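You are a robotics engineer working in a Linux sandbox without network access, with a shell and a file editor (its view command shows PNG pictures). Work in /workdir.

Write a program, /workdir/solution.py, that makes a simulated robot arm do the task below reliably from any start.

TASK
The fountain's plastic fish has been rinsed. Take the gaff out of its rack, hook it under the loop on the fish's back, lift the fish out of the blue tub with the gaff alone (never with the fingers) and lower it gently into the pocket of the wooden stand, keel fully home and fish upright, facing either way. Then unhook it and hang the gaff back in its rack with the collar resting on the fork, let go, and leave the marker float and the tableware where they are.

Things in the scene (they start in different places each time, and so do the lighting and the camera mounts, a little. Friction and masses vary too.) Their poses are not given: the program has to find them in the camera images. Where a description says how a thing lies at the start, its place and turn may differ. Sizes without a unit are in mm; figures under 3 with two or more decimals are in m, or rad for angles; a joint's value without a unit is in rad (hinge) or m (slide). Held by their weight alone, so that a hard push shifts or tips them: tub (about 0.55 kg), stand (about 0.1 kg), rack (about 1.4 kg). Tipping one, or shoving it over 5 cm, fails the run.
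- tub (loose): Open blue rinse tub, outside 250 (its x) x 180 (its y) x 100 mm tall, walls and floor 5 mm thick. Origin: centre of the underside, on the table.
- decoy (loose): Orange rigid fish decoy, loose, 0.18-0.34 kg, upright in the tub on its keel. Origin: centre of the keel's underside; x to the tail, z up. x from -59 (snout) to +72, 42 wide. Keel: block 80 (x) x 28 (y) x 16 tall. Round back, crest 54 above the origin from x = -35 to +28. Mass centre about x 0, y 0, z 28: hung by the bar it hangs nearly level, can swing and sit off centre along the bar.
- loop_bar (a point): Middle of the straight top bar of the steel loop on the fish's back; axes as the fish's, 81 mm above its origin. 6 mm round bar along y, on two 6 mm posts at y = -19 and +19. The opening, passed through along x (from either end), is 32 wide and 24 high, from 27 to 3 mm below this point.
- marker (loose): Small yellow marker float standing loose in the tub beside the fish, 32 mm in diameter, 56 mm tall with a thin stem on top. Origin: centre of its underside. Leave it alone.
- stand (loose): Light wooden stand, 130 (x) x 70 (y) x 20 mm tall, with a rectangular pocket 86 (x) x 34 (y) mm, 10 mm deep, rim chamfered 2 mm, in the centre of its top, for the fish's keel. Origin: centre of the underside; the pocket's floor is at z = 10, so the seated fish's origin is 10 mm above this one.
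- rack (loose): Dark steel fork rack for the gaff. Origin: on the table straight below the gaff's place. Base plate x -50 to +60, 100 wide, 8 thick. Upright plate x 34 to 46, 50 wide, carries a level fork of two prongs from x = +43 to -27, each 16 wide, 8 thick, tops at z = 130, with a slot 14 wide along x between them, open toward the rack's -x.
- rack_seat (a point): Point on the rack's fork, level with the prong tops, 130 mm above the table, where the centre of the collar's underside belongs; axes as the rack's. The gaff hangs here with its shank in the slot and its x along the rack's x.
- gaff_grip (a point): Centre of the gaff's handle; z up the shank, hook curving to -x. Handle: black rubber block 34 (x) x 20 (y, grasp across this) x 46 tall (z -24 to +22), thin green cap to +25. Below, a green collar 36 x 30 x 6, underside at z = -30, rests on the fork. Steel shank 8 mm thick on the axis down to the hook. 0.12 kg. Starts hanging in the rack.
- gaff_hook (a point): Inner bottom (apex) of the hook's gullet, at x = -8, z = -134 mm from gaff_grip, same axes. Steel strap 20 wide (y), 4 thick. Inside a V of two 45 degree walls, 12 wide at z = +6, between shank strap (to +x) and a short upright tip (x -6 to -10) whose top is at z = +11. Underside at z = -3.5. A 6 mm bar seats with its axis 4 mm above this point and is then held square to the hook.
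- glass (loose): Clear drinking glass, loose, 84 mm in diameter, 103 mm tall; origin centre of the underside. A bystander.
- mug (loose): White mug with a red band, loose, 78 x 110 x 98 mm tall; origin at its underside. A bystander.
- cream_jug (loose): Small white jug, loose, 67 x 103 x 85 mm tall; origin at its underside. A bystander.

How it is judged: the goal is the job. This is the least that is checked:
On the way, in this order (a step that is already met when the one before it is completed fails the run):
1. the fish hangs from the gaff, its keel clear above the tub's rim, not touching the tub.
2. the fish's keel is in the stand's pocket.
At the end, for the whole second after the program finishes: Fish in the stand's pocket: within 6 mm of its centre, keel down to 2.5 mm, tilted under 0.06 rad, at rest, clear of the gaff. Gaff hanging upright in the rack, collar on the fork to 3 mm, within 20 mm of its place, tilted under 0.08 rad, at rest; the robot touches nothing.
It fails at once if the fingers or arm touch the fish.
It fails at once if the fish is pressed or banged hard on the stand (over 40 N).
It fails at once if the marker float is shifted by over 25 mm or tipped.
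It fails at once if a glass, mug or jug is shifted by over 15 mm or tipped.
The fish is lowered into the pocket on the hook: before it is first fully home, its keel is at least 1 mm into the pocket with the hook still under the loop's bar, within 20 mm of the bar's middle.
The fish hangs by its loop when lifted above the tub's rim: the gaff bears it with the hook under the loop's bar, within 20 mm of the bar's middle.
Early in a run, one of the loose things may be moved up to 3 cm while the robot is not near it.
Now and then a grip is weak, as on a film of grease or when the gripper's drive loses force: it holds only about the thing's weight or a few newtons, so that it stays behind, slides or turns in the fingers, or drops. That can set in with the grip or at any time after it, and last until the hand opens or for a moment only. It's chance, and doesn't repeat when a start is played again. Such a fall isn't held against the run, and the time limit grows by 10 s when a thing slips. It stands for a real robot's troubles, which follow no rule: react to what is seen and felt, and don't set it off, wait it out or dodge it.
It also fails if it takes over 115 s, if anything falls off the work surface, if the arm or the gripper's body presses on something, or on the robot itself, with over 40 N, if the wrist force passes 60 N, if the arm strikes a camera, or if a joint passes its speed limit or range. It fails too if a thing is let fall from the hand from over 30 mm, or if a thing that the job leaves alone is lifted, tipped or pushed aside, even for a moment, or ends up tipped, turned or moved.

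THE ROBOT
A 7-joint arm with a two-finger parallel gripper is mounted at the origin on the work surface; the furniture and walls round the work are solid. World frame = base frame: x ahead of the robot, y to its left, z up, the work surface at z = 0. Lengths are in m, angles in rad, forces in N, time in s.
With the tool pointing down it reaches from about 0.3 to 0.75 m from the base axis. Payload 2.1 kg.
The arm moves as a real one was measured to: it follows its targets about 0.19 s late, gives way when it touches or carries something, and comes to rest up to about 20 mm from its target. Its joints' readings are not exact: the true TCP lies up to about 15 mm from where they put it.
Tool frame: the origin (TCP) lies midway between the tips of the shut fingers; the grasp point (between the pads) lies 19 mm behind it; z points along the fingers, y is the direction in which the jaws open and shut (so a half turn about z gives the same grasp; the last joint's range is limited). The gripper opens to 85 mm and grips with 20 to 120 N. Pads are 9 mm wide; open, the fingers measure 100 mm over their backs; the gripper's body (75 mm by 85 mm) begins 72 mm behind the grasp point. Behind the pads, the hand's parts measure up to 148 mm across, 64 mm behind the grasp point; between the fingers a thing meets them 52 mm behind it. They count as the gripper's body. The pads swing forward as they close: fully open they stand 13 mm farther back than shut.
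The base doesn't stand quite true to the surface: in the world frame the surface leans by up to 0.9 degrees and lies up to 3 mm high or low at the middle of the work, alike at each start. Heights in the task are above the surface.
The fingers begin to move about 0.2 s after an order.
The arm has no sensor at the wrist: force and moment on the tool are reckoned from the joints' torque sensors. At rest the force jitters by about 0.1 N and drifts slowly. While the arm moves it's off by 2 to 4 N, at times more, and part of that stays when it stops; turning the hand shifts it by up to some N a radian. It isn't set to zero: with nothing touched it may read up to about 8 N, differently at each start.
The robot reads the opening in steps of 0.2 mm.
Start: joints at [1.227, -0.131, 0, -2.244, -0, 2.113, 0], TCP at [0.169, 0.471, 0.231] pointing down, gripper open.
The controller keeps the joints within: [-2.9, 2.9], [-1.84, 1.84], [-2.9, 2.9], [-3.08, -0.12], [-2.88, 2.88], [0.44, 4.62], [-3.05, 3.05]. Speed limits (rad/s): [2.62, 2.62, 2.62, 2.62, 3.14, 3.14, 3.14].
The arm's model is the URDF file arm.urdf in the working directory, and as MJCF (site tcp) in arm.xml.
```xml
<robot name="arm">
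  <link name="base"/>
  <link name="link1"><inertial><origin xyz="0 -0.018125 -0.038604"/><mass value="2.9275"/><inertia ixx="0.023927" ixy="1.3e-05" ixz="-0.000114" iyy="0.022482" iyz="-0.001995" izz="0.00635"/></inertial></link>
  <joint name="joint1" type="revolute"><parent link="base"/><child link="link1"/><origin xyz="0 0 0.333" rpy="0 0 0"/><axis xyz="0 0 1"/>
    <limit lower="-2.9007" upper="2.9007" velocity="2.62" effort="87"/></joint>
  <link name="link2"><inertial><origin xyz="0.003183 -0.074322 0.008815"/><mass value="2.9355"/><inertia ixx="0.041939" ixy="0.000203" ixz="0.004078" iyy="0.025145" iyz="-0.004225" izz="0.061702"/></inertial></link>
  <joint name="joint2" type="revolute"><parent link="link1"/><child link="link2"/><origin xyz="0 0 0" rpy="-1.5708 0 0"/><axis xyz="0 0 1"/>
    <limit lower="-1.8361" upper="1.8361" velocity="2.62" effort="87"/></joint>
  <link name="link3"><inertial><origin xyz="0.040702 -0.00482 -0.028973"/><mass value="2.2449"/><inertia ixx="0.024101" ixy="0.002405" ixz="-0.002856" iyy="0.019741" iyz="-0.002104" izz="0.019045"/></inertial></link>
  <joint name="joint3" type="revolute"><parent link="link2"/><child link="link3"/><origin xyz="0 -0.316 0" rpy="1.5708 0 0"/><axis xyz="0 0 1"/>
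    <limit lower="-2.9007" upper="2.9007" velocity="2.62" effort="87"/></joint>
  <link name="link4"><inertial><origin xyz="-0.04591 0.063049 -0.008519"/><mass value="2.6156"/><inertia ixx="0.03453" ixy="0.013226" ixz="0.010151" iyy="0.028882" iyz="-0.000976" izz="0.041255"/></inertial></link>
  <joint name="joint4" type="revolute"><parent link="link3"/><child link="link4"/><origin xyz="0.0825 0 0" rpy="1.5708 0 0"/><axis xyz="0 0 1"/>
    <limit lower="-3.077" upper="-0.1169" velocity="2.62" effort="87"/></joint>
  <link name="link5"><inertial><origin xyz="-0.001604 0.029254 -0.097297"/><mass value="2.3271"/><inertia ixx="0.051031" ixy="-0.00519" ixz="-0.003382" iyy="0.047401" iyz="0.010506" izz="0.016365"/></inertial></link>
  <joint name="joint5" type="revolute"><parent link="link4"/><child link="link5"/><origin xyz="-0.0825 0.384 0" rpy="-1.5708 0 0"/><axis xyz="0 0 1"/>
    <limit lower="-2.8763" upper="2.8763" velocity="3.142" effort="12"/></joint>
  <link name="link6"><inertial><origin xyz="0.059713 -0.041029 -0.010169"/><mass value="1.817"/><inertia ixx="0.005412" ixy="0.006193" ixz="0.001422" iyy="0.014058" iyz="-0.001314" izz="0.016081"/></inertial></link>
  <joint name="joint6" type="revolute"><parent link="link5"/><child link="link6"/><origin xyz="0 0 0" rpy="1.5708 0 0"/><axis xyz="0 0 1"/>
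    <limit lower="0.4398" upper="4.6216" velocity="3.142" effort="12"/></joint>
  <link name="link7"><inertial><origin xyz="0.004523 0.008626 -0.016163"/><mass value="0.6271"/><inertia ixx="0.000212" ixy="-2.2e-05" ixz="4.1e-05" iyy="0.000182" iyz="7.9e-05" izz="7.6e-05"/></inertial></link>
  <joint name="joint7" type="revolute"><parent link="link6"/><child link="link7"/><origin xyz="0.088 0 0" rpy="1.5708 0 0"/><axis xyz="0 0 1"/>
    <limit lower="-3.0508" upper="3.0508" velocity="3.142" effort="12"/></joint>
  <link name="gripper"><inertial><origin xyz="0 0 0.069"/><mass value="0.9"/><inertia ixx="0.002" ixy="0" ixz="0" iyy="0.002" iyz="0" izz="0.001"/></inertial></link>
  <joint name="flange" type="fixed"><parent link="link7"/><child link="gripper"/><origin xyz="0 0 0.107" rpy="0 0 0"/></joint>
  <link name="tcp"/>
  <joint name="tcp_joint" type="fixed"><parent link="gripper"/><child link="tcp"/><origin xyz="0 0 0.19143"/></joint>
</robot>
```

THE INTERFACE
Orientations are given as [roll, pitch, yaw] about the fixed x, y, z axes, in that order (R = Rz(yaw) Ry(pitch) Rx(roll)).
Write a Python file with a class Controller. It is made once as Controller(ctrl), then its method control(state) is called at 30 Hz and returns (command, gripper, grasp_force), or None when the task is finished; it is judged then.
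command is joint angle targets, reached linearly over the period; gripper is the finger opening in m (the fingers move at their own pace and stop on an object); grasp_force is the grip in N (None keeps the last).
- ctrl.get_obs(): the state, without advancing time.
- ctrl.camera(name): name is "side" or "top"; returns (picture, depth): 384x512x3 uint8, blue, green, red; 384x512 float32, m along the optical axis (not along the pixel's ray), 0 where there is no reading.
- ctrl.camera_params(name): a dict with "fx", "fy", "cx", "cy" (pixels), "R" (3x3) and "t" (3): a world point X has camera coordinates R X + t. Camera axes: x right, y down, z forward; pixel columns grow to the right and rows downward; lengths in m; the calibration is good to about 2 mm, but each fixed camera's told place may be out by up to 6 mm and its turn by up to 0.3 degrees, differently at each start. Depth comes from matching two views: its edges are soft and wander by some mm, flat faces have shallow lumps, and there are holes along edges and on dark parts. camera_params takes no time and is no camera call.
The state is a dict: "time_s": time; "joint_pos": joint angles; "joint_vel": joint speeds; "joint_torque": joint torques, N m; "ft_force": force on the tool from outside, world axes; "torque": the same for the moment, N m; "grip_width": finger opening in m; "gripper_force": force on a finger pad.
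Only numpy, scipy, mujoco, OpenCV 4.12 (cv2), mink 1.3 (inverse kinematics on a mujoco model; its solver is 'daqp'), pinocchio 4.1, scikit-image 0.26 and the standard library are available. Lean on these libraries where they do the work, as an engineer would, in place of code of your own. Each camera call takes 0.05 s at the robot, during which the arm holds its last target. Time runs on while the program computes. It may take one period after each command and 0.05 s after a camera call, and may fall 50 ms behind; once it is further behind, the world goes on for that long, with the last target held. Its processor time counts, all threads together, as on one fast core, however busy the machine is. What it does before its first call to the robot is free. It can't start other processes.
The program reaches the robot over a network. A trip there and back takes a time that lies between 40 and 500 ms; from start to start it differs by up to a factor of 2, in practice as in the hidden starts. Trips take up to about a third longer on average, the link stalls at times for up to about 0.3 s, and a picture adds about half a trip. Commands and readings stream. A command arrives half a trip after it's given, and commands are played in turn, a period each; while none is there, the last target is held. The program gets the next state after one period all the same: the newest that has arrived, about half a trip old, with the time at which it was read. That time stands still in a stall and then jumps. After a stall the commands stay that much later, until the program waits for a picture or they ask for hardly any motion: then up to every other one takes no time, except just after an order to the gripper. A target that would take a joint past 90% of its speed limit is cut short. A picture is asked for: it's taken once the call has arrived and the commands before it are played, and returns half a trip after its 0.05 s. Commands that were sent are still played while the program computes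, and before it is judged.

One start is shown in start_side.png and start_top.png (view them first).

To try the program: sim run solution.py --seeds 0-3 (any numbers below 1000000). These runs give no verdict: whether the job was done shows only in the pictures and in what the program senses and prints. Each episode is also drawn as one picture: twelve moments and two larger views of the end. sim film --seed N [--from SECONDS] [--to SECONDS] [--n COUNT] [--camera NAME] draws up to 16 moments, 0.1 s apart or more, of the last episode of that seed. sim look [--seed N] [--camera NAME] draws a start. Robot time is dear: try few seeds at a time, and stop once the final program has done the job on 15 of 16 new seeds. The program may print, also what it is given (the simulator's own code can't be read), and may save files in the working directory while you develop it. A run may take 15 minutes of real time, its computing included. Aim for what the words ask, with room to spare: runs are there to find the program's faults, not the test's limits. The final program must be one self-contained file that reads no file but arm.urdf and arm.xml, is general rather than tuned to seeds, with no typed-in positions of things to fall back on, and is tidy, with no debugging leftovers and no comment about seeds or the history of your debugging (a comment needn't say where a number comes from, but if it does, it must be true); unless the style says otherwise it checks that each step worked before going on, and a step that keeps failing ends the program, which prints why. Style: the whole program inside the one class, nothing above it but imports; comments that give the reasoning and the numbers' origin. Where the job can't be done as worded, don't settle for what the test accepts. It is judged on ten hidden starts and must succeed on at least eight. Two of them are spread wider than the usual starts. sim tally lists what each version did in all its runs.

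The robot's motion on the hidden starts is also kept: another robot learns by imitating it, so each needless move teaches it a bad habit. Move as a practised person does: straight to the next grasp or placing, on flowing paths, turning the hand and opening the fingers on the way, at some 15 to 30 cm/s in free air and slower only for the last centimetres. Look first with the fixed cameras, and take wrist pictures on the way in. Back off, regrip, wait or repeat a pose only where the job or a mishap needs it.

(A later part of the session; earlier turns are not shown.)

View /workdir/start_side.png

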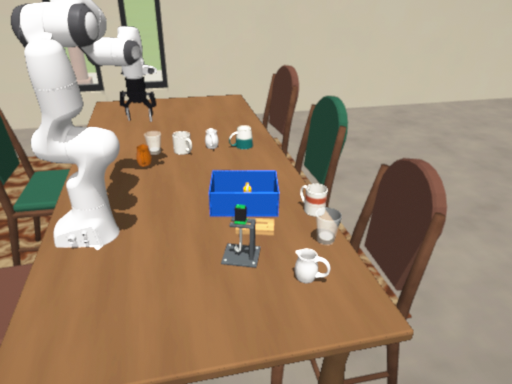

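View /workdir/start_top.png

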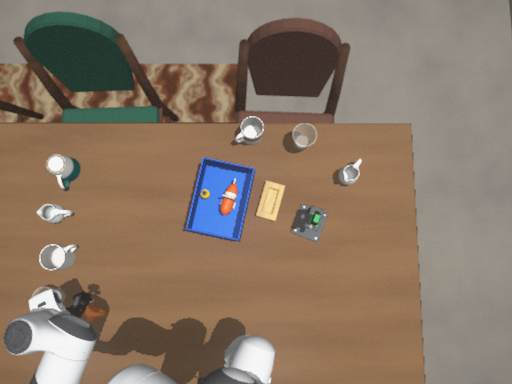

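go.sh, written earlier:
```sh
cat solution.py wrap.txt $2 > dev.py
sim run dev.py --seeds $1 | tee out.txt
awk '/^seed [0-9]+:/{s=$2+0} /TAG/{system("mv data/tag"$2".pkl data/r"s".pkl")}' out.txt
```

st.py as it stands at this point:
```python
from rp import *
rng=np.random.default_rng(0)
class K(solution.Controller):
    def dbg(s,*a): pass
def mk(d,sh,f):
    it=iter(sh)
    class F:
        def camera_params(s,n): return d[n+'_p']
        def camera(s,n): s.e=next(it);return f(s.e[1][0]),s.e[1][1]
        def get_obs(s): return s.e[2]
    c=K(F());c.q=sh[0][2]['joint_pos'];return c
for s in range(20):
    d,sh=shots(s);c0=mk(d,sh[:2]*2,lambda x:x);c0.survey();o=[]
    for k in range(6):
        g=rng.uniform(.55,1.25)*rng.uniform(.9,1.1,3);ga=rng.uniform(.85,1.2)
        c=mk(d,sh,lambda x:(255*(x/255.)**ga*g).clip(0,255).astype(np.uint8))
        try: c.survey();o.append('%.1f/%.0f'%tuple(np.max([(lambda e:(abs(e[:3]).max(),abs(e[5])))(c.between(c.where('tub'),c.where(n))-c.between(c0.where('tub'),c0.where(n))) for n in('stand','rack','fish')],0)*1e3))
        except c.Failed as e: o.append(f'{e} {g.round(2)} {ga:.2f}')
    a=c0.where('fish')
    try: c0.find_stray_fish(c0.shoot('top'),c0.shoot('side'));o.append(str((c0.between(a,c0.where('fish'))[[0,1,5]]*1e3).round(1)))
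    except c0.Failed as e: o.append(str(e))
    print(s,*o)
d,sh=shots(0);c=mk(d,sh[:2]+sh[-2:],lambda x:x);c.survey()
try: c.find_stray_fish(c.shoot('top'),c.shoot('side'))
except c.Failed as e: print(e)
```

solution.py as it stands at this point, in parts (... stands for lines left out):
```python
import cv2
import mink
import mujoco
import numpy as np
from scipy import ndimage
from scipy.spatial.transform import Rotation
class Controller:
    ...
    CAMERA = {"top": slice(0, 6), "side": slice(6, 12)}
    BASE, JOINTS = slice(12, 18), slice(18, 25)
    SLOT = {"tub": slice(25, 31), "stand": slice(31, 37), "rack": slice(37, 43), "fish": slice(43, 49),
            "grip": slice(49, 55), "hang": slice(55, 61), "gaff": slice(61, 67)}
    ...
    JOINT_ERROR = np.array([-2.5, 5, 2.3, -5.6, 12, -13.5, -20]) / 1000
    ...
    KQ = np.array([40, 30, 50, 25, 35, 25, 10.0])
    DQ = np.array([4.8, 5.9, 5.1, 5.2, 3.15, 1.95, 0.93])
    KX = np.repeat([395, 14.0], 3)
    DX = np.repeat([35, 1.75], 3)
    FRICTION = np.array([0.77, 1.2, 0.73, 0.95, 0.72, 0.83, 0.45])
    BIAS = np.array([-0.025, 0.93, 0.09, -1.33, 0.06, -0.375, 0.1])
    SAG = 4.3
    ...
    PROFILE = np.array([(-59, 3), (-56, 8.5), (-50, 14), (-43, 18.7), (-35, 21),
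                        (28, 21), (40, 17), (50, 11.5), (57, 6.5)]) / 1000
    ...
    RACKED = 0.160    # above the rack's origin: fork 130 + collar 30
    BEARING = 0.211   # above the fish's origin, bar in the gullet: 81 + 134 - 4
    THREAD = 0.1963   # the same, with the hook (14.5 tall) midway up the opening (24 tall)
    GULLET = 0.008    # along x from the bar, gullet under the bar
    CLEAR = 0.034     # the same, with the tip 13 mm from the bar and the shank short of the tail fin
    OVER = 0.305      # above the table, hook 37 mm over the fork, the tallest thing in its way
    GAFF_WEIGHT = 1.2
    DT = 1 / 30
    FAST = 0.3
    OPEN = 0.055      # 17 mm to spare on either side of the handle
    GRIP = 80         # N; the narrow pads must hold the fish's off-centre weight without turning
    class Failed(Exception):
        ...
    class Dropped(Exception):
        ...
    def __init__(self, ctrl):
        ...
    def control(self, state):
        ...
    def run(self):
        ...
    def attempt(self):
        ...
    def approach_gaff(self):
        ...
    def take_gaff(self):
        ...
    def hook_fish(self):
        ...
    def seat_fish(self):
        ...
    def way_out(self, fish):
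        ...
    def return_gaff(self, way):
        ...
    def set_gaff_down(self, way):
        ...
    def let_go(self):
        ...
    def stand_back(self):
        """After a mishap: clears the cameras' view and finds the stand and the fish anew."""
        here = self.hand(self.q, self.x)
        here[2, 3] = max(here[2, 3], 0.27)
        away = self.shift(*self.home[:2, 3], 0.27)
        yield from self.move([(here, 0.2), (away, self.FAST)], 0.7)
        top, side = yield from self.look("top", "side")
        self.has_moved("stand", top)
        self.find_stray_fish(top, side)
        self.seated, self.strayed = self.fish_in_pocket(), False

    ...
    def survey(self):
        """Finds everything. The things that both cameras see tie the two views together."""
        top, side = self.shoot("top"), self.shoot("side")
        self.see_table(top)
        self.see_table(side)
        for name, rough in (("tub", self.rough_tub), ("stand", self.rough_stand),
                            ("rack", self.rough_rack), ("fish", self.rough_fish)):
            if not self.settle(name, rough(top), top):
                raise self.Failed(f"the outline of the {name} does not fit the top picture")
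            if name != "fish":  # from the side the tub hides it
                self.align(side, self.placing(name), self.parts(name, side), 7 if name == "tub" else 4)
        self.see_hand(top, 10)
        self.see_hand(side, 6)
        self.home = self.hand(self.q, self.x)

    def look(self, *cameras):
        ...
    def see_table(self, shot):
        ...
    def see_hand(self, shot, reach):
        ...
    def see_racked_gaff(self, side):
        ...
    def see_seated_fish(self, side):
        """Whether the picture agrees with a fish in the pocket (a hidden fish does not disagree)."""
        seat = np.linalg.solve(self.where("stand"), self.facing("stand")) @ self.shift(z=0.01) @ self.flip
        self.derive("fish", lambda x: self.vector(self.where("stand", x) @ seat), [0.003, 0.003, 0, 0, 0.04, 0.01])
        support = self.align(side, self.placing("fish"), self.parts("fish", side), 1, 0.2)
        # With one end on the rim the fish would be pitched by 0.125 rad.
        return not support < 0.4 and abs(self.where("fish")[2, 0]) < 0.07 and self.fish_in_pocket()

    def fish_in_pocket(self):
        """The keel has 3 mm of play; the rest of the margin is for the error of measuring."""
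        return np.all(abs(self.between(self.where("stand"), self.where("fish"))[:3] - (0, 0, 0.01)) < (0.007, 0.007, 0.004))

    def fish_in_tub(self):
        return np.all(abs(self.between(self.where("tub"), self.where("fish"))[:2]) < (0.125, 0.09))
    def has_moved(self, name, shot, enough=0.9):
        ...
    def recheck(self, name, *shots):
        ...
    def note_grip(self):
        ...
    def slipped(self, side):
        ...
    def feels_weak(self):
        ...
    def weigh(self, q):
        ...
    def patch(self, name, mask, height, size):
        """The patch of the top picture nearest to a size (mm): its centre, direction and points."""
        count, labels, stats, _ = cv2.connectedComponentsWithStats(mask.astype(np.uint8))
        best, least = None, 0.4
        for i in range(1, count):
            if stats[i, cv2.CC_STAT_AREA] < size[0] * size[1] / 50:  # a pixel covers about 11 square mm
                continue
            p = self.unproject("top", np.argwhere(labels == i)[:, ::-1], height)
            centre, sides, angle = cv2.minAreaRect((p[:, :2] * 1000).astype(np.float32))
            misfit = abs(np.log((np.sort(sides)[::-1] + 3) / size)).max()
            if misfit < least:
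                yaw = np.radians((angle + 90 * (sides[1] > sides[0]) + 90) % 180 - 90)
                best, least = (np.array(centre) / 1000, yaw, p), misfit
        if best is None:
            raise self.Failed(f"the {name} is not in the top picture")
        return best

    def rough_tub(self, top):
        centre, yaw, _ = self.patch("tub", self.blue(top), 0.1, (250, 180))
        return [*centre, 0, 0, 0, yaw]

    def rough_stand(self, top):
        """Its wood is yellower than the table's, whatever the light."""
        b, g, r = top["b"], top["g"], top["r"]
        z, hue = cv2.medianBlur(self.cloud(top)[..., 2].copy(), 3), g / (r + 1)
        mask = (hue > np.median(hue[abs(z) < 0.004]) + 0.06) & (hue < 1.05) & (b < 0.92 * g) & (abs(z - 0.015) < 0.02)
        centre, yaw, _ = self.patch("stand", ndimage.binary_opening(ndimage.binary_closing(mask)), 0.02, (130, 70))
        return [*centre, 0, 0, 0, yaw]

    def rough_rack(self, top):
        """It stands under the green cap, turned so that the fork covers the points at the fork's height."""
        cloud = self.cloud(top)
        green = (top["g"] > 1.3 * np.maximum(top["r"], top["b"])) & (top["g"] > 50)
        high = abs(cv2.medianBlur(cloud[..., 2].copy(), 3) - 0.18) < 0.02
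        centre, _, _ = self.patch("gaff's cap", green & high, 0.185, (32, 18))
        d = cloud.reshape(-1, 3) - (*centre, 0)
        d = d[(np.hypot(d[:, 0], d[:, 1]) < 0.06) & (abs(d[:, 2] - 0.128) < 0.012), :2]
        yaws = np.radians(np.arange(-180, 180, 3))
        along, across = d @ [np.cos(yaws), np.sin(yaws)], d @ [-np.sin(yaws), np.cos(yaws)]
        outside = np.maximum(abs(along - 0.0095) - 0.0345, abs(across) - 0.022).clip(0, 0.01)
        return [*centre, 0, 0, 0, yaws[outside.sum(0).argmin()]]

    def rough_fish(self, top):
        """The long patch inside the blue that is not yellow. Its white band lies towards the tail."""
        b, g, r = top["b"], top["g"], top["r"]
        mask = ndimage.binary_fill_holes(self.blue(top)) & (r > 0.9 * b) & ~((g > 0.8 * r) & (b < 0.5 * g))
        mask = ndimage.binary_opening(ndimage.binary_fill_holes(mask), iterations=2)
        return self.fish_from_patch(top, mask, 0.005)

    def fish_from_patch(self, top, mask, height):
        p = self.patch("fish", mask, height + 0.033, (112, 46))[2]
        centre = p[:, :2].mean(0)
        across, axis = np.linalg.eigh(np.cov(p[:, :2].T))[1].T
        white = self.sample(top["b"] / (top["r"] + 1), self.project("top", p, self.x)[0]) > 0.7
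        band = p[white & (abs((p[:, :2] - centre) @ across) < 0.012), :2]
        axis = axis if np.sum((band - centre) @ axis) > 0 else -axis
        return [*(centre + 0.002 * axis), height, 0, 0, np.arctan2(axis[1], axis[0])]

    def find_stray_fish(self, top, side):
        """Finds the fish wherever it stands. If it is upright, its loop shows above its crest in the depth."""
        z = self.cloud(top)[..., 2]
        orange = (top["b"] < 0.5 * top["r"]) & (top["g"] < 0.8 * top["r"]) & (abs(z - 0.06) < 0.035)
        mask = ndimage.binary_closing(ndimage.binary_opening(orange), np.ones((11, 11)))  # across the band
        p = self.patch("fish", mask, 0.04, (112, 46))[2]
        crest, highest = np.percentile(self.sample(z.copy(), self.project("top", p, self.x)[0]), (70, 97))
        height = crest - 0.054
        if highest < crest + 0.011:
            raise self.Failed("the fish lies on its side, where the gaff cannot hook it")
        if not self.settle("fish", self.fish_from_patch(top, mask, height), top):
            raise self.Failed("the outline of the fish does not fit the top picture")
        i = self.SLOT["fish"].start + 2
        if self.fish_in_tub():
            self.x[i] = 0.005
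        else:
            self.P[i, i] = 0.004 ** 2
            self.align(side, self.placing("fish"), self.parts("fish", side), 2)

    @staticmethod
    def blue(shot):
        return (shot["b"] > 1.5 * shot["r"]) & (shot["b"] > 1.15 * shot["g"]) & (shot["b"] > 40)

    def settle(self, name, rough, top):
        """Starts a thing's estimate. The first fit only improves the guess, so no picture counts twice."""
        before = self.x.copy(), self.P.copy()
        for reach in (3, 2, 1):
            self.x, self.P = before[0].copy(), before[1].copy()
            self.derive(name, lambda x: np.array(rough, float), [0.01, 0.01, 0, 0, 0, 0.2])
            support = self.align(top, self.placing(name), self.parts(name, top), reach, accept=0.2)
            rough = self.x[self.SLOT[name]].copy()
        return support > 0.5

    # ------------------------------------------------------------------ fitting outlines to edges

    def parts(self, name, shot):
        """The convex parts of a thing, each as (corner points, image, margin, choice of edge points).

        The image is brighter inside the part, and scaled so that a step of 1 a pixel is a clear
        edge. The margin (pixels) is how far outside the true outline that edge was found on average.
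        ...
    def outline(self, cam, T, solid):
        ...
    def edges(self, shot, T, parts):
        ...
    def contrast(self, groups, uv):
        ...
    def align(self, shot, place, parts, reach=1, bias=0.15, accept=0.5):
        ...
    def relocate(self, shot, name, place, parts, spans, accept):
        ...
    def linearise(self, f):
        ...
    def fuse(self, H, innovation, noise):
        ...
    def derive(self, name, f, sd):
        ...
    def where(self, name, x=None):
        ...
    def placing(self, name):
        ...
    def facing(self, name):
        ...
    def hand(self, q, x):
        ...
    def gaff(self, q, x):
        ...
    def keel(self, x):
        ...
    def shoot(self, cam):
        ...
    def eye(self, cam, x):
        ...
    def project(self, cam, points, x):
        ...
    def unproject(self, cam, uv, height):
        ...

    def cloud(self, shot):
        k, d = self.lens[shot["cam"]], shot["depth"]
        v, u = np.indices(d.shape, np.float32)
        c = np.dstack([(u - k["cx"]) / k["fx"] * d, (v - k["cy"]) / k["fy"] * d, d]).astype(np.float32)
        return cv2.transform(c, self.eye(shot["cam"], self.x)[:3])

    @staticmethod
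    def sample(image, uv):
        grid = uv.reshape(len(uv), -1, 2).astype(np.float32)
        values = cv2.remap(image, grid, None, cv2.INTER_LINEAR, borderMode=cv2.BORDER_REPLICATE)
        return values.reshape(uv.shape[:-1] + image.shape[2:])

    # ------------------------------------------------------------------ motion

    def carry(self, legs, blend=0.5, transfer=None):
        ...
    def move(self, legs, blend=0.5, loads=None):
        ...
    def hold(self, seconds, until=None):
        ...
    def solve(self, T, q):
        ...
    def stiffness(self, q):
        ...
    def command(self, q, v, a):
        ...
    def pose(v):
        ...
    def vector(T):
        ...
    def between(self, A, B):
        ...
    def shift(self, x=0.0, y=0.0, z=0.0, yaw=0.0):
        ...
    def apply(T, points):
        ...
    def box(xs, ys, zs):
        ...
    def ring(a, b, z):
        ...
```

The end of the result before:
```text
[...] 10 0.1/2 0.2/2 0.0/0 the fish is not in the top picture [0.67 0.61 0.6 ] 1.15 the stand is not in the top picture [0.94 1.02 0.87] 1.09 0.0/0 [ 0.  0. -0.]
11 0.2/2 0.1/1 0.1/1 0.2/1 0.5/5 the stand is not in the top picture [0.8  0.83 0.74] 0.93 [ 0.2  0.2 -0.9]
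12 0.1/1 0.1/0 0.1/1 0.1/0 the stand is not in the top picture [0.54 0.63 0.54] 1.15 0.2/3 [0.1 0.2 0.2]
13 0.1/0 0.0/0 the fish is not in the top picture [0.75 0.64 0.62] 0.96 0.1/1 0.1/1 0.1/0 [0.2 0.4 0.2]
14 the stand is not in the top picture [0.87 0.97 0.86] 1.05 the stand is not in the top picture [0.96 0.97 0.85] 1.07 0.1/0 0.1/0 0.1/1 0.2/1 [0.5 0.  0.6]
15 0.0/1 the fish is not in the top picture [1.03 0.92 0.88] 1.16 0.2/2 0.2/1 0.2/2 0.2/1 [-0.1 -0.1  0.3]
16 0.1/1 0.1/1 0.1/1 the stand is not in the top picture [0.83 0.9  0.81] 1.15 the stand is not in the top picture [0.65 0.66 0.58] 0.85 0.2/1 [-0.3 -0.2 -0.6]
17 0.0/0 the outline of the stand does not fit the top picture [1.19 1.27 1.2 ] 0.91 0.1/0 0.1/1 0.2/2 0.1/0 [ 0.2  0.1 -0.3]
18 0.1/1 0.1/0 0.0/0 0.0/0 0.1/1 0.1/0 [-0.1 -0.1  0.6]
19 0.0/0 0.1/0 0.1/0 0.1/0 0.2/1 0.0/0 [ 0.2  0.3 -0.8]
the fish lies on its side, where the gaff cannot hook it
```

```bash
cd /workdir; python - <<'E'
s=open('solution.py').read()
def R(o,n):
    global s
    assert o in s,o; s=s.replace(o,n)
def cut(a,b,n):
    global s
    i=s.index(a);j=s.index(b,i);s=s[:i]+n+s[j:]
cut("    def patch","        if best is None",'''    def patch(self, name, masks, height, size):
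        """Of the patches in masks of the top picture, the nearest to a size (mm): centre, direction, points."""
        best, least = None, 0.4
        for mask in masks:
            _, labels, stats, _ = cv2.connectedComponentsWithStats(mask.astype(np.uint8))
            cover = 11 * stats[:, cv2.CC_STAT_AREA] / np.prod(size)  # a pixel is about 11 square mm
            for i in np.flatnonzero((cover > 0.25) & (cover < 3)):
                p = self.unproject("top", np.argwhere(labels == i)[:, ::-1], height)
                centre, sides, angle = cv2.minAreaRect((p[:, :2] * 1000).astype(np.float32))
                misfit = abs(np.log((np.sort(sides)[::-1] + 2) / size)).max()
                if misfit < least:
                    yaw = np.radians((angle + 90 * (sides[1] > sides[0]) + 90) % 180 - 90)
                    best, least = (np.array(centre) / 1000, yaw, p), misfit
''')
R('"tub", self.blue(top),','"tub", [(top["b"] > k * top["r"]) & (top["b"] > 1.1 * top["g"]) for k in (1.3, 1.6)],\n                                   ')
cut("    @staticmethod\n    def blue","    def settle","")
cut('        """Its wood is','        return [*centre','''        """Its wood is yellower and lighter than the table's; either may tell it, depending on the light."""
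        g, hue = top["g"], top["g"] / (top["r"] + 1)
        z = cv2.medianBlur(self.cloud(top)[..., 2].copy(), 3)
        table, raised = abs(z) < 0.004, abs(z - 0.018) < 0.016
        masks = [hue > np.median(hue[table]) + 0.06, g > 1.3 * np.median(g[table])]
        centre, yaw, _ = self.patch("stand", [ndimage.binary_opening(m & raised) for m in masks], 0.02, (130, 70))
''')
R('''        green = (top["g"] > 1.3 * np.maximum(top["r"], top["b"])) & (top["g"] > 50)
''','''        green = top["g"] / (np.maximum(top["r"], top["b"]) + 10)
''')
R('green & high, 0.185','[(green > k) & high for k in (1.1, 1.3)], 0.185')
cut('        """The long patch',"        centre = p[:, :2].mean(0)",'''        """The long patch in the tub that is neither blue nor as yellow as the marker."""
        b, g, r = top["b"], top["g"], top["r"]
        rim = self.project("top", self.apply(self.where("tub"), self.box((-120, 120), (-85, 85), (38,))), self.x)[0]
        inside = cv2.fillConvexPoly(np.zeros(b.shape, np.uint8), cv2.convexHull(rim.round().astype(np.int32)), 1) > 0
        masks = [inside & (r > 0.9 * b) & ~((g > k * r) & (b < 0.5 * g)) for k in (0.72, 0.85)]
        masks = [ndimage.binary_opening(ndimage.binary_fill_holes(m), iterations=2) for m in masks]
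        return self.fish_from_patch(top, masks + [inside & self.orange(top)], 0.005)

    @staticmethod
    def orange(top):
        """Orange things, with gaps as wide as the fish's white band filled in."""
        mask = ndimage.binary_opening((top["b"] < 0.5 * top["r"]) & (top["g"] < 0.75 * top["r"]) & (top["height"] > 0.025))
        return cv2.morphologyEx(mask.astype(np.uint8), cv2.MORPH_CLOSE, np.ones((11, 11))) > 0

    def fish_from_patch(self, top, masks, height):
        """The fish lies along its patch, with its white band towards the tail."""
        p = self.patch("fish", masks, height + 0.033, (112, 46))[2]
''')
s=s.replace('''    @staticmethod
    def orange(top):
        """Orange things, with''','''    def orange(self, top):
        """Orange things above the table, with''').replace('''        mask = ndimage.binary_opening((top["b"] < 0.5 * top["r"]) & (top["g"] < 0.75 * top["r"]) & (top["height"] > 0.025))''','''        raised = abs(self.cloud(top)[..., 2] - 0.06) < 0.035
        mask = ndimage.binary_opening((top["b"] < 0.5 * top["r"]) & (top["g"] < 0.78 * top["r"]) & raised)''')
cut('        orange = (top["b"] < 0.5','        crest, highest','''        masks = [self.orange(top)]
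        p = self.patch("fish", masks, 0.04, (112, 46))[2]
''')
R("fish_from_patch(top, mask, height)","fish_from_patch(top, masks, height)")
open('solution.py','w').write(s)
E
python st.py
```

```text
0 0.1/0 0.2/1 0.0/0 0.1/0 0.1/1 0.1/0 [0.1 0.  0.2]
1 0.1/0 0.2/0 0.0/0 the outline of the stand does not fit the top picture [1.11 1.2  1.08] 1.14 0.1/1 0.1/0 [0.1 0.  0. ]
2 0.1/3 0.2/2 0.1/0 0.0/0 0.1/0 0.2/2 [0.1 0.2 0.6]
3 0.1/1 0.2/1 0.1/0 0.1/0 0.0/1 0.0/0 [ 0.1  0.1 -0.1]
4 0.1/1 0.1/0 0.0/1 0.0/0 0.1/0 0.2/1 [0.1 0.2 0.2]
5 0.0/0 0.1/0 the outline of the stand does not fit the top picture [0.81 0.81 0.89] 1.12 0.2/1 the outline of the stand does not fit the top picture [0.87 0.76 0.74] 1.16 the outline of the stand does not fit the top picture [1.16 1.22 1.21] 1.11 [ 0.4  0.4 -0.4]
6 0.2/3 0.1/1 0.1/1 0.2/1 0.1/0 0.1/1 [ 0.2  0.3 -0.1]
7 0.0/0 0.1/0 0.1/1 0.0/0 0.1/0 0.1/1 [ 0.2  0.1 -0.1]
8 0.1/0 0.1/0 0.1/1 0.1/0 0.1/0 0.1/1 [0.3 0.2 0.1]
9 0.2/0 0.4/1 0.1/1 0.1/1 0.0/0 0.1/1 [ 0.  -0.   0.1]
10 0.1/2 0.2/2 0.0/0 0.1/0 0.1/0 0.0/0 [ 0.  0. -0.]
11 0.2/2 0.1/1 0.1/1 0.2/1 0.3/2 0.0/1 [ 0.2  0.2 -0.7]
12 0.1/1 0.1/1 0.1/1 0.1/1 0.1/1 0.2/3 [0.1 0.1 0.3]
13 0.1/0 0.1/0 0.1/0 0.1/1 0.1/1 0.1/0 [0.2 0.4 0.1]
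14 0.1/0 0.1/0 0.1/0 0.1/0 0.1/1 0.2/1 [0.5 0.  0.4]
Traceback (most recent call last):
  File "/workdir/st.py", line 13, in <module>
    d,sh=shots(s);c0=mk(d,sh[:2]*2,lambda x:x);c0.survey();o=[]
                                               ~~~~~~~~~^^
  File "<string>", line 301, in survey
solution.Controller.Failed: the outline of the rack does not fit the top picture
```

```bash
cd /workdir; cat > st2.py <<'E'
exec(open('st.py').read().split('for s in range(20)')[0])
for s in range(20):
    d,sh=shots(s);c=mk(d,sh,lambda x:x);top,side=c.shoot('top'),c.shoot('side');c.see_table(top);c.see_table(side)
    r=c.rough_rack(top);ok=c.settle('rack',r,top);print(s,np.array(r)[[0,1,5]],(c.x[37:43]-r)[[0,1,5]],ok)
E
python st2.py
```

```text
0 [ 0.4745 -0.3542 -0.1571] [ 0.0006 -0.0008 -0.0076] True
1 [ 0.527  -0.4417 -0.2618] [ 0.0017 -0.0013  0.0218] True
2 [ 0.4488 -0.3001 -0.1047] [ 0.0029 -0.0012  0.018 ] True
3 [ 0.551  -0.2815  0.1571] [0.0018 0.0001 0.0019] True
4 [ 0.3859 -0.3166 -0.3142] [-0.0017 -0.0017  0.0516] True
5 [ 0.4975 -0.3422  0.1047] [ 0.0017 -0.0017  0.0359] True
6 [ 0.5854 -0.2884  0.2094] [-0.0001 -0.0008  0.0722] True
7 [ 0.5429 -0.4071  0.0524] [-0.0028 -0.0034  0.0413] True
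8 [ 0.4691 -0.2946  0.    ] [-0.0015 -0.0021  0.0806] True
9 [ 0.5244 -0.4004 -0.1047] [-0.0012 -0.0007 -0.0608] True
10 [ 0.5251 -0.39   -0.3665] [-0.0025 -0.0006  0.0787] True
11 [ 0.3838 -0.4389  0.1047] [-0.0012 -0.0019  0.1488] True
12 [ 0.5213 -0.3126 -0.1571] [ 0.0024 -0.0014 -0.0394] True
13 [ 0.4368 -0.3892  0.2618] [-0.0001 -0.0011 -0.013 ] True
14 [ 0.3938 -0.2726  0.3665] [ 0.0009 -0.0004  0.013 ] True
15 [1.0877 0.4836 2.8274] [0. 0. 0.] False
16 [ 0.5519 -0.2996 -0.1047] [ 0.0025 -0.0008  0.0198] True
17 [ 0.3897 -0.4115 -0.3665] [ 0.0013 -0.0015 -0.0325] True
18 [1.0877 0.7302 2.8274] [-0.0027  0.0037 -0.4057] False
19 [ 0.491  -0.3229  0.1047] [-0.0022 -0.0009  0.0129] True
```

```bash
cd /workdir; python - <<'E'
s=open('solution.py').read()
def R(o,n):
    global s
    assert o in s,o; s=s.replace(o,n)
def cut(a,b,n):
    global s
    i=s.index(a);j=s.index(b,i);s=s[:i]+n+s[j:]
cut("    def patch","    # ------------------------------------------------------------------ fitting",'''    def patches(self, masks, height, size):
        """Patches of the top picture within reach and of about a size (mm), best first: centre, yaw, points."""
        found = []
        for mask in masks:
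            _, labels, stats, _ = cv2.connectedComponentsWithStats(mask.astype(np.uint8))
            cover = 11 * stats[:, cv2.CC_STAT_AREA] / np.prod(size)  # a pixel is about 11 square mm
            for i in np.flatnonzero((cover > 0.4) & (cover < 3)):
                p = self.unproject("top", np.argwhere(labels == i)[:, ::-1], height)
                centre, sides, angle = cv2.minAreaRect((p[:, :2] * 1000).astype(np.float32))
                misfit = abs(np.log((np.sort(sides)[::-1] + 2) / size)).max()
                if misfit < 0.4 and np.hypot(*centre) < 850:
                    yaw = np.radians((angle + 90 * (sides[1] > sides[0]) + 90) % 180 - 90)
                    found.append((misfit, np.array(centre) / 1000, yaw, p))
        return [f[1:] for f in sorted(found, key=lambda f: f[0])]

    def guess_tub(self, top):
        masks = [(top["b"] > k * top["r"]) & (top["b"] > 1.1 * top["g"]) for k in (1.3, 1.6)]
        for centre, yaw, _ in self.patches(masks, 0.1, (250, 180)):
            yield [*centre, 0, 0, 0, yaw]

    def guess_stand(self, top):
        """Its wood is yellower and lighter than the table's; either may tell it, depending on the light."""
        g, hue = top["g"], top["g"] / (top["r"] + 1)
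        z = cv2.medianBlur(self.cloud(top)[..., 2].copy(), 3)
        table, raised = abs(z) < 0.004, abs(z - 0.018) < 0.016
        masks = [hue > np.median(hue[table]) + 0.06, g > 1.3 * np.median(g[table])]
        masks = [ndimage.binary_opening(m & raised & (top["b"] < top["r"])) for m in masks]
        for centre, yaw, _ in self.patches(masks, 0.02, (130, 70)):
            yield [*centre, 0, 0, 0, yaw]

    def guess_rack(self, top):
        """It stands under the green cap, turned so that the fork covers the points at the fork's height."""
        cloud = self.cloud(top)
        green = top["g"] / (np.maximum(top["r"], top["b"]) + 10)
        high = abs(cv2.medianBlur(cloud[..., 2].copy(), 3) - 0.18) < 0.02
        yaws = np.radians(np.arange(-180, 180, 3))
        for centre, _, _ in self.patches([(green > k) & high for k in (1.1, 1.3)], 0.185, (32, 18)):
            d = cloud[abs(cloud[..., 2] - 0.128) < 0.012, :2] - centre
            d = d[np.hypot(*d.T) < 0.06]
            along, across = d @ [np.cos(yaws), np.sin(yaws)], d @ [-np.sin(yaws), np.cos(yaws)]
            outside = np.maximum(abs(along - 0.0095) - 0.0345, abs(across) - 0.022).clip(0, 0.01)
            for error in (0, 0.25, -0.25):
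                yield [*centre, 0, 0, 0, yaws[outside.sum(0).argmin()] + error]

    def guess_fish(self, top):
        """The long patch in the tub that is neither blue nor as yellow as the marker."""
        b, g, r = top["b"], top["g"], top["r"]
        walls = self.project("top", self.apply(self.where("tub"), self.box((-120, 120), (-85, 85), (38,))), self.x)[0]
        inside = cv2.fillConvexPoly(np.zeros(b.shape, np.uint8), cv2.convexHull(walls.round().astype(np.int32)), 1) > 0
        masks = [inside & (r > 0.9 * b) & ~((g > k * r) & (b < 0.5 * g)) for k in (0.72, 0.85)]
        masks = [ndimage.binary_opening(ndimage.binary_fill_holes(m), iterations=2) for m in masks]
        for _, _, p in self.patches(masks + [inside & self.orange(top)], 0.038, (112, 46)):
            yield self.fish_along(top, p, 0.005)

    def guess_stray_fish(self, top):
        """The fish wherever it stands. If it is upright, its loop shows above its crest in the depth."""
        z = self.cloud(top)[..., 2].copy()
        for _, _, p in self.patches([self.orange(top)], 0.04, (112, 46)):
            crest, highest = np.percentile(self.sample(z, self.project("top", p, self.x)[0]), (70, 97))
            if highest < crest + 0.011:
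                raise self.Failed("the fish lies on its side, where the gaff cannot hook it")
            yield self.fish_along(top, p, crest - 0.054)

    def orange(self, top):
        """Orange things above the table, with gaps as wide as the fish's white band filled in."""
        raised = abs(self.cloud(top)[..., 2] - 0.06) < 0.035
        mask = ndimage.binary_opening((top["b"] < 0.5 * top["r"]) & (top["g"] < 0.78 * top["r"]) & raised)
        return cv2.morphologyEx(mask.astype(np.uint8), cv2.MORPH_CLOSE, np.ones((11, 11))) > 0

    def fish_along(self, top, p, height):
        """The pose of a fish that lies along the points p, with its white band towards the tail."""
        centre = p[:, :2].mean(0)
        across, axis = np.linalg.eigh(np.cov(p[:, :2].T))[1].T
        white = self.sample(top["b"] / (top["r"] + 1), self.project("top", p, self.x)[0]) > 0.7
        band = p[white & (abs((p[:, :2] - centre) @ across) < 0.012), :2]
        axis = axis if np.sum((band - centre) @ axis) > 0 else -axis
        return [*(centre + 0.002 * axis), height, 0, 0, np.arctan2(axis[1], axis[0])]

    def find(self, name, guesses, top):
        """Starts a thing's estimate from the guess whose outline fits the top picture best."""
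        before = best = self.x, self.P
        most = 0.5
        for guess in guesses:
            for reach in (3, 2, 1):  # the first fits only improve the guess, so the picture counts once
                self.x, self.P = before[0].copy(), before[1].copy()
                self.derive(name, lambda x: np.array(guess, float), [0.01, 0.01, 0, 0, 0, 0.2])
                support = self.align(top, self.placing(name), self.parts(name, top), reach, accept=0.2)
                guess = self.x[self.SLOT[name]].copy()
            if support > most:
                best, most = (self.x, self.P), support
            if most > 0.85:
                break
        self.x, self.P = best
        if best is before:
            raise self.Failed(f"the {name} cannot be found in the top picture")

''')
cut('        for name, rough in','            if name != "fish"','''        for name, guess in (("tub", self.guess_tub), ("stand", self.guess_stand),
                            ("rack", self.guess_rack), ("fish", self.guess_fish)):
            self.find(name, guess(top), top)
''')
R('''        self.find_stray_fish(top, side)
''','''        self.find("fish", self.guess_stray_fish(top), top)
        height = self.SLOT["fish"].start + 2
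        if self.fish_in_tub():
            self.x[height] = 0.005
        else:
            self.P[height, height] = 0.004 ** 2
            self.align(side, self.placing("fish"), self.parts("fish", side), 2)
''')
open('solution.py','w').write(s)
t=open('st.py').read()
t=t.replace("c0.find_stray_fish(c0.shoot('top'),c0.shoot('side'))","tp=c0.shoot('top');c0.find('fish',c0.guess_stray_fish(tp),tp)").replace("c.find_stray_fish(c.shoot('top'),c.shoot('side'))","tp=c.shoot('top');c.find('fish',c.guess_stray_fish(tp),tp)")
open('st.py','w').write(t)
t=open('epi.txt').read()
t=t.replace("ok=s.settle('stand',s.x[31:37].copy(),top),s.settle('fish',s.x[43:49].copy(),top)","s.find('stand',[s.x[31:37].copy()],top);s.find('fish',s.guess_stray_fish(top),top)").replace("bool(all(ok))","'upright'")
open('epi.txt','w').write(t)
E
python st.py; sed -n 85,300p solution.py
```

```text
0 0.1/0 0.2/1 0.0/0 0.1/0 0.1/1 0.1/0 [ 0.1  0.1 -0. ]
1 0.1/0 0.2/0 0.0/0 0.1/1 0.1/1 0.1/0 [ 0.1  0.  -0.1]
2 0.1/3 0.2/2 0.1/0 0.0/0 0.1/0 0.2/2 [0.1 0.2 0.8]
3 0.1/1 0.2/1 0.1/0 0.1/0 0.0/1 0.0/0 [ 0.1  0.1 -0.3]
4 0.1/1 0.1/0 0.0/1 0.0/0 0.1/0 0.2/1 [0.1 0.2 0.2]
5 0.0/0 0.1/0 0.1/1 0.2/1 0.1/0 0.1/1 [ 0.4  0.4 -0.3]
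6 0.2/3 0.1/1 0.1/1 0.2/1 0.1/0 0.1/1 [0.2 0.3 0. ]
7 0.0/0 0.1/0 0.1/1 0.0/0 0.1/0 0.1/1 [ 0.2  0.1 -0.1]
8 0.1/0 0.1/0 0.1/1 0.1/0 0.1/0 0.1/1 [ 0.3  0.2 -0.1]
9 0.2/0 0.4/1 0.1/1 0.1/1 0.0/0 0.1/1 [ 0.1 -0.   0.1]
10 0.1/2 0.2/2 0.0/0 0.1/0 0.1/0 0.0/0 [0.  0.  0.1]
11 0.2/2 0.1/1 0.1/1 0.2/1 0.3/2 0.0/1 [ 0.2  0.2 -0.9]
12 0.1/1 0.1/1 0.1/1 0.1/1 0.1/1 0.2/3 [0.1 0.2 0.1]
13 0.1/0 0.1/0 0.1/0 0.1/1 0.1/1 0.1/0 [0.2 0.4 0.4]
14 0.1/0 0.1/0 0.1/0 0.1/0 0.1/1 0.2/1 [0.5 0.  0.4]
15 0.0/1 0.1/1 0.2/2 0.2/1 0.2/2 0.2/1 [-0.1 -0.1  0.1]
16 0.1/1 0.1/1 0.2/1 0.1/1 0.1/0 0.2/1 [-0.3 -0.2 -0.6]
17 0.0/0 0.1/2 0.1/1 0.1/0 0.2/1 0.1/0 [ 0.1  0.1 -0.1]
18 0.1/1 0.1/1 0.0/0 0.1/0 0.1/1 0.1/0 [-0.1 -0.1  0.8]
19 0.1/0 0.1/0 0.1/1 0.1/0 0.2/1 0.0/0 [ 0.2  0.3 -0.7]
the fish lies on its side, where the gaff cannot hook it
        self.P = np.diag(sd ** 2)

        self.state = self.q = self.home = None  # readings; planned joint angles; the hand's start
        self.rub = np.zeros(7)                  # share of each joint's friction being overcome
        self.opening, self.load = self.OPEN, 0.0
        self.weight = 2.55                      # of the fish: the middle of its range until weighed
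        self.flip = np.eye(4)                   # a half turn if the fish is hooked from its snout
        self.held = self.weak = False           # the gaff is gripped; that grip has given way
        self.seated = self.strayed = False      # the fish is in the pocket; its place is unknown
        self.script = self.run()

    def control(self, state):
        self.state = state
        return next(self.script, None)

    # ------------------------------------------------------------------ the job

    def run(self):
        self.q = self.state["joint_pos"].copy()
        try:
            self.survey()
            yield from self.approach_gaff()
            for _ in range(4):
                try:
                    yield from self.attempt()
                except self.Dropped:
                    print("The gaff slipped out of the fingers.")
                    self.see_racked_gaff(*(yield from self.look("side")))
                hung = yield from self.let_go()
                if self.seated and hung:
                    print("Done: the fish is in its stand and the gaff hangs in its rack.")
                    return
                if self.strayed:
                    yield from self.stand_back()
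                    if self.seated and hung:
                        print("Done: a second look shows the fish in its stand.")
                        return
                    yield from self.approach_gaff()
            raise self.Failed("four attempts did not " + ("hang the gaff up" if self.seated else "seat the fish"))
        except self.Failed as why:
            print(f"Stopped: {why}.")

    def attempt(self):
        """From above the racked gaff round to having it back on the fork, still gripped.

        After a slip the gaff goes back early, since only in the rack can it be gripped afresh.
        """
        if (yield from self.take_gaff()) and not self.seated:
            hooked, way = yield from self.hook_fish()
            if hooked:
                way = yield from self.seat_fish()
            yield from self.return_gaff(way)
        elif self.held:
            yield from self.set_gaff_down([])

    def approach_gaff(self):
        """Stops with the fingertips 25 mm above the cap, where hand and gaff are seen together."""
        yield from self.move([(self.where("rack") @ self.shift(z=0.21), self.FAST)], 0.7)
        _, side = yield from self.look("top", "side")
        self.recheck("rack", side)
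        self.see_racked_gaff(side)

    def take_gaff(self):
        """Grips the handle and raises it off the fork. Returns whether it came along."""
        S = self.shift
        grasp = self.where("gaff") @ S(z=-0.017)  # pads mid-handle, tips 7 mm above the collar
        yield from self.move([(grasp @ S(z=0.045), 0.13), (grasp, 0.13)])
        self.opening = 0.0
        yield from self.hold(0.2)
        # The fingers close during this picture, the last in which the arm leaves the tub in view.
        top, = yield from self.look("top")
        if self.fish_in_tub():
            self.recheck("tub", top)
            self.recheck("fish", top)
        yield from self.hold(1.5, until=lambda: self.state["grip_width"] < 0.022)
        yield from self.hold(0.2, until=lambda: not self.feels_weak())
        if not 0.012 < self.state["grip_width"] < 0.022:
            print("The fingers missed the handle.")
            return False
        self.note_grip()
        yield from self.carry([(self.where("gaff") @ S(z=0.016), 0.08)], 0.35)
        side, = yield from self.look("side")
        return not self.slipped(side)

    def hook_fish(self):
        """Takes the fish's weight on the hook. Returns whether it hangs and, if not, the way out."""
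        S, rack = self.shift, self.where("rack")
        # The hook is wider than the slot, so the gaff leaves past the prongs' ends (x = -27).
        # It stops with the hook above the tub's rim, where the side camera sees all of it.
        yield from self.carry([(rack @ S(-0.045, z=0.19), 0.12), (rack @ S(-0.06, z=self.OVER), 0.25),
                               (self.facing("fish") @ S(self.CLEAR, z=0.265), self.FAST)])
        top, side = yield from self.look("top", "side")
        self.recheck("stand", top, side)
        self.recheck("rack", top, side)
        if self.slipped(side):
            return False, []

        fish = self.facing("fish")
        self.flip = np.linalg.solve(fish, self.where("fish"))
        touch = fish @ S(self.GULLET, z=self.BEARING)
        yield from self.carry([(fish @ S(self.CLEAR, z=self.THREAD + 0.012), 0.14),
                               (fish @ S(self.CLEAR, z=self.THREAD), 0.06),
                               (fish @ S(self.GULLET + 0.001, z=self.THREAD), 0.04),
                               (touch @ S(z=0.012), 0.04)], 0.4, (touch, self.GAFF_WEIGHT, self.weight))
        side, = yield from self.look("side")
        q = side["q"]
        if self.slipped(side) or not self.weigh(q):
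            print("The fish is not safely on the hook.")
            yield from self.carry([(fish @ S(self.GULLET, z=self.THREAD), 0.04)], 0.4,
                                  (touch, self.GAFF_WEIGHT, self.load - self.GAFF_WEIGHT))
            return False, self.way_out(fish)
        # The gullet centres and squares the bar; its place along itself and the swing stay free.
        self.derive("hang", lambda x: self.between(self.gaff(q, x), self.where("fish", x) @ S(z=0.081))
                    * [0, 1, 0, 0, 0, 0], [3e-4, 1e-3, 3e-4, 0.003, 0.04, 0.005])
        return True, []

    def seat_fish(self):
        """Lowers the hanging fish into the pocket. Returns the hook's way out of the loop."""
        S = self.shift
        high = self.BEARING + 0.14  # the keel passes 37 mm above the tub's rim and the tableware
        start = self.gaff(self.q, self.x)
        start[2, 3] = high
        for _ in range(3):
            above = self.facing("stand") @ S(self.GULLET)
            aloft = above @ S(z=high)
            aloft[:2, 3] *= min(1, 0.71 / np.hypot(*aloft[:2, 3]))  # the arm reaches less far up here
            # The slow blend spans more than a swing of the fish (about 0.55 s), so it hardly swings.
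            yield from self.carry([(start, 0.2), (aloft, 0.25), (above @ S(z=self.BEARING + 0.04), 0.18)], 0.9)
            _, side = yield from self.look("top", "side")
            self.slipped(side)  # this close to the pocket the best answer to a slip is to go on
            q = side["q"]
            seen = self.align(side, lambda x: self.gaff(q, x) @ self.keel(x) @ self.flip,
                              self.parts("fish", side), 2, 0.2)
            if not self.weigh(q) and not seen > 0.5:
                print("The fish came off the hook.")
                self.strayed, self.load = True, self.GAFF_WEIGHT
                return [(above @ S(z=self.OVER), 0.2)]

            # Aim the keel at the pocket; once it is inside, bring the bar over it so that it lands level.
            keel = self.keel(self.x)[:3, 3]
            seat = self.facing("stand") @ S(0, -keel[1], 0.01)
            entry, touch = (seat @ S(x, z=self.BEARING) for x in (-keel[0], self.GULLET))
            seat = seat @ S(y=keel[1])  # once the bar is free the hook goes to the middle of the loop
            free = seat @ S(self.GULLET, z=self.THREAD)
            transfer = (touch, self.GAFF_WEIGHT, self.weight)
            yield from self.carry([(entry @ S(z=0.018), 0.05), (entry @ S(z=0.006), 0.025),
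                                   (touch, 0.025), (free, 0.04)], 0.4, transfer)
            side, = yield from self.look("side")
            self.slipped(side)
            # The back of a fish that stands or leans on the rim holds the hook 3 to 5 mm up.
            propped = self.gaff(side["q"], self.x)[2, 3] - free[2, 3] > 0.002
            if self.see_seated_fish(side) and not propped:
                self.seated = True
                return self.way_out(seat)
            print("The keel is not home: lifting the fish aside for a new look at the stand.")
            yield from self.carry([(touch @ S(z=0.025), 0.04), (aloft, 0.18), (start, 0.25)], 0.9, transfer)
            self.recheck("stand", *(yield from self.look("top", "side")))
            self.derive("hang", lambda x: np.zeros(6), [3e-4, 0.006, 3e-4, 0.003, 0.04, 0.005])  # it may have slid
        raise self.Failed("the keel missed the pocket three times")

    def way_out(self, fish):
        """Backs the hook out of the loop, and rises slowly until its tip is past the bar."""
        S = self.shift
        return [(fish @ S(self.GULLET, z=self.THREAD), 0.04), (fish @ S(self.CLEAR, z=self.THREAD), 0.055),
                (fish @ S(self.CLEAR + 0.002, z=self.THREAD + 0.016), 0.08),
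                (fish @ S(self.CLEAR, z=self.OVER - 0.01), 0.25)]

    def return_gaff(self, way):
        """Brings the gaff to the mouth of the slot, checks how it sits in the hand, and slides it in."""
        S, rack = self.shift, self.where("rack")
        yield from self.carry(way + [(rack @ S(-0.07, z=self.OVER), self.FAST), (rack @ S(-0.05, z=0.185), 0.22)])
        side, = yield from self.look("side")
        self.slipped(side)
        if self.align(side, lambda x: self.gaff(side["q"], x) @ self.keel(x) @ self.flip,
                      self.parts("fish", side), 4, 3.0, accept=1) > 0.75:
            raise self.Failed("the hook did not come free of the fish")
        if self.seated and self.has_moved("fish", side, 0.5) and not self.fish_in_pocket():
            print("The fish was disturbed as the hook left it.")
            self.seated, self.strayed = False, True
        rack = self.where("rack")
        yield from self.set_gaff_down([(rack @ S(-0.042, z=0.18), 0.08), (rack @ S(z=0.17), 0.08)])

    def set_gaff_down(self, way):
        """Aims 1 mm low, so that the collar rests on the fork before the fingers open."""
        seat = self.where("rack") @ self.shift(z=self.RACKED)
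        yield from self.carry(way + [(seat @ self.shift(z=-0.001), 0.035)], 0.4, (seat, 0, self.GAFF_WEIGHT))

    def let_go(self):
        """Opens, rises clear of the handle, and returns whether the gaff hangs in its place."""
        self.held, self.weak, self.load, self.opening = False, False, 0.0, self.OPEN
        yield from self.hold(1.5, until=lambda: self.state["grip_width"] > 0.024)
        yield from self.move([(self.where("rack") @ self.shift(z=0.21), 0.18)], 0.4)
        side, = yield from self.look("side")
        return self.see_racked_gaff(side)

    def stand_back(self):
        """After a mishap: clears the cameras' view and finds the stand and the fish anew."""
        here = self.hand(self.q, self.x)
        here[2, 3] = max(here[2, 3], 0.27)
        away = self.shift(*self.home[:2, 3], 0.27)
        yield from self.move([(here, 0.2), (away, self.FAST)], 0.7)
        top, side = yield from self.look("top", "side")
        self.has_moved("stand", top)
        self.find("fish", self.guess_stray_fish(top), top)
        height = self.SLOT["fish"].start + 2
        if self.fish_in_tub():
            self.x[height] = 0.005
        else:
            self.P[height, height] = 0.004 ** 2
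            self.align(side, self.placing("fish"), self.parts("fish", side), 2)
        self.seated, self.strayed = self.fish_in_pocket(), False

    # ------------------------------------------------------------------ what is seen and felt

    def survey(self):
        """Finds everything. The things that both cameras see tie the two views together."""
```

```bash
cd /workdir; python - <<'E'
s=open('solution.py').read()
i=s.index('        if self.align(side, lambda x: self.gaff(side["q"], x) @ self.keel');j=s.index('            raise self.Failed("the hook did not')
s=s[:i]+'        if self.fish_under_hook(side):\n'+s[j:]
s=s.replace('''    def fish_in_pocket''','''    def fish_under_hook(self, side):
        """Whether there is a good deal of orange within 5 cm of where a hooked fish's body would be."""
        body = self.apply(self.gaff(side["q"], self.x), np.array([-self.GULLET, 0, -0.17]))
        orange = self.cloud(side)[(side["b"] < 0.25 * side["r"]) & (side["r"] > 100)]
        return np.sum(np.linalg.norm(orange - body, axis=1) < 0.05) > 150

    def fish_in_pocket''')
open('solution.py','w').write(s)
E
cat epi.txt > inj.txt; cat >> inj.txt <<'E'

Epi=Controller
class Controller(Epi):
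    def first(s): return '%.6f'%s.lens['top']['t'][0]=='-0.014474'
    def seat_fish(s):
        if s.first(): s.x[32]+=.009
        return Epi.seat_fish(s)
    def survey(s):
        Epi.survey(s)
        if not s.first(): s.x[37:39]+=(.015,.024); s.x[43:45]+=(.025,-.008); s.x[25:27]+=(.025,-.008)
    def slipped(s,side):
        if s.first(): print(int(s.fish_under_hook(side)),end=' ')
        return Epi.slipped(s,side)
E
bash go.sh 0 inj.txt;  bash go.sh 11 inj.txt
```

```text
seed 0: ran (41.43 s, 0.35 s of it while the program computed)
  : {'wrist_N': 4.6, 'joint_speed': 0.35}
    0 The stand has been moved; following it.
    0 0 1 1 The keel is not home: lifting the fish aside for a new look at the stand.
    The stand has been moved; following it.
    1 1 0 Done: the fish is in its stand and the gaff hangs in its rack.
    t=37.6 lags [0.6, 0.6, 0.3, 0.2, 0.6, 0.5, 3.7, 0.4, 0.3, 0.7, 0.6, 0.6] w 2.5 grip [ 1.  17.4 -0.8] hang [ -3.6 -25.4] sidefish [ 0.1 -0.1  2.8]
    handT:0.72 stanT:0.28 stanT:0.33
    TRUTH upright fish [-1.  -0.6 11.2  3.4] stand moved [0.1 0.1 0.4] gaff [  0.2 160.1  -0.7]
1 run
seed 11: ran (35.13 s, 0.39 s of it while the program computed)
  : {'wrist_N': 4.52, 'joint_speed': 0.4}
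    The rack has been moved; following it.
    The tub has been moved; following it.
    The fish has been moved; following it.
    The stand has been moved; following it.
    Done: the fish is in its stand and the gaff hangs in its rack.
    t=31.0 lags [1.2, 1.4, 0.8, 0.3, 0.6, 0.4, 0.4, 1.2, 1.1] w 2.4 grip [ 1.9 18.1  5.2] hang [ 1.1 -7. ] sidefish [-0.1  0.3 -0.1]
    rackS:0.00 handT:0.74 tubT:0.00 fishT:0.15 stanT:0.17
    TRUTH upright fish [ -0.    0.5   9.6 -11.4] stand moved [-0.1  0.3  2.2] gaff [ -0.3 160.1   2.1]
1 run
```

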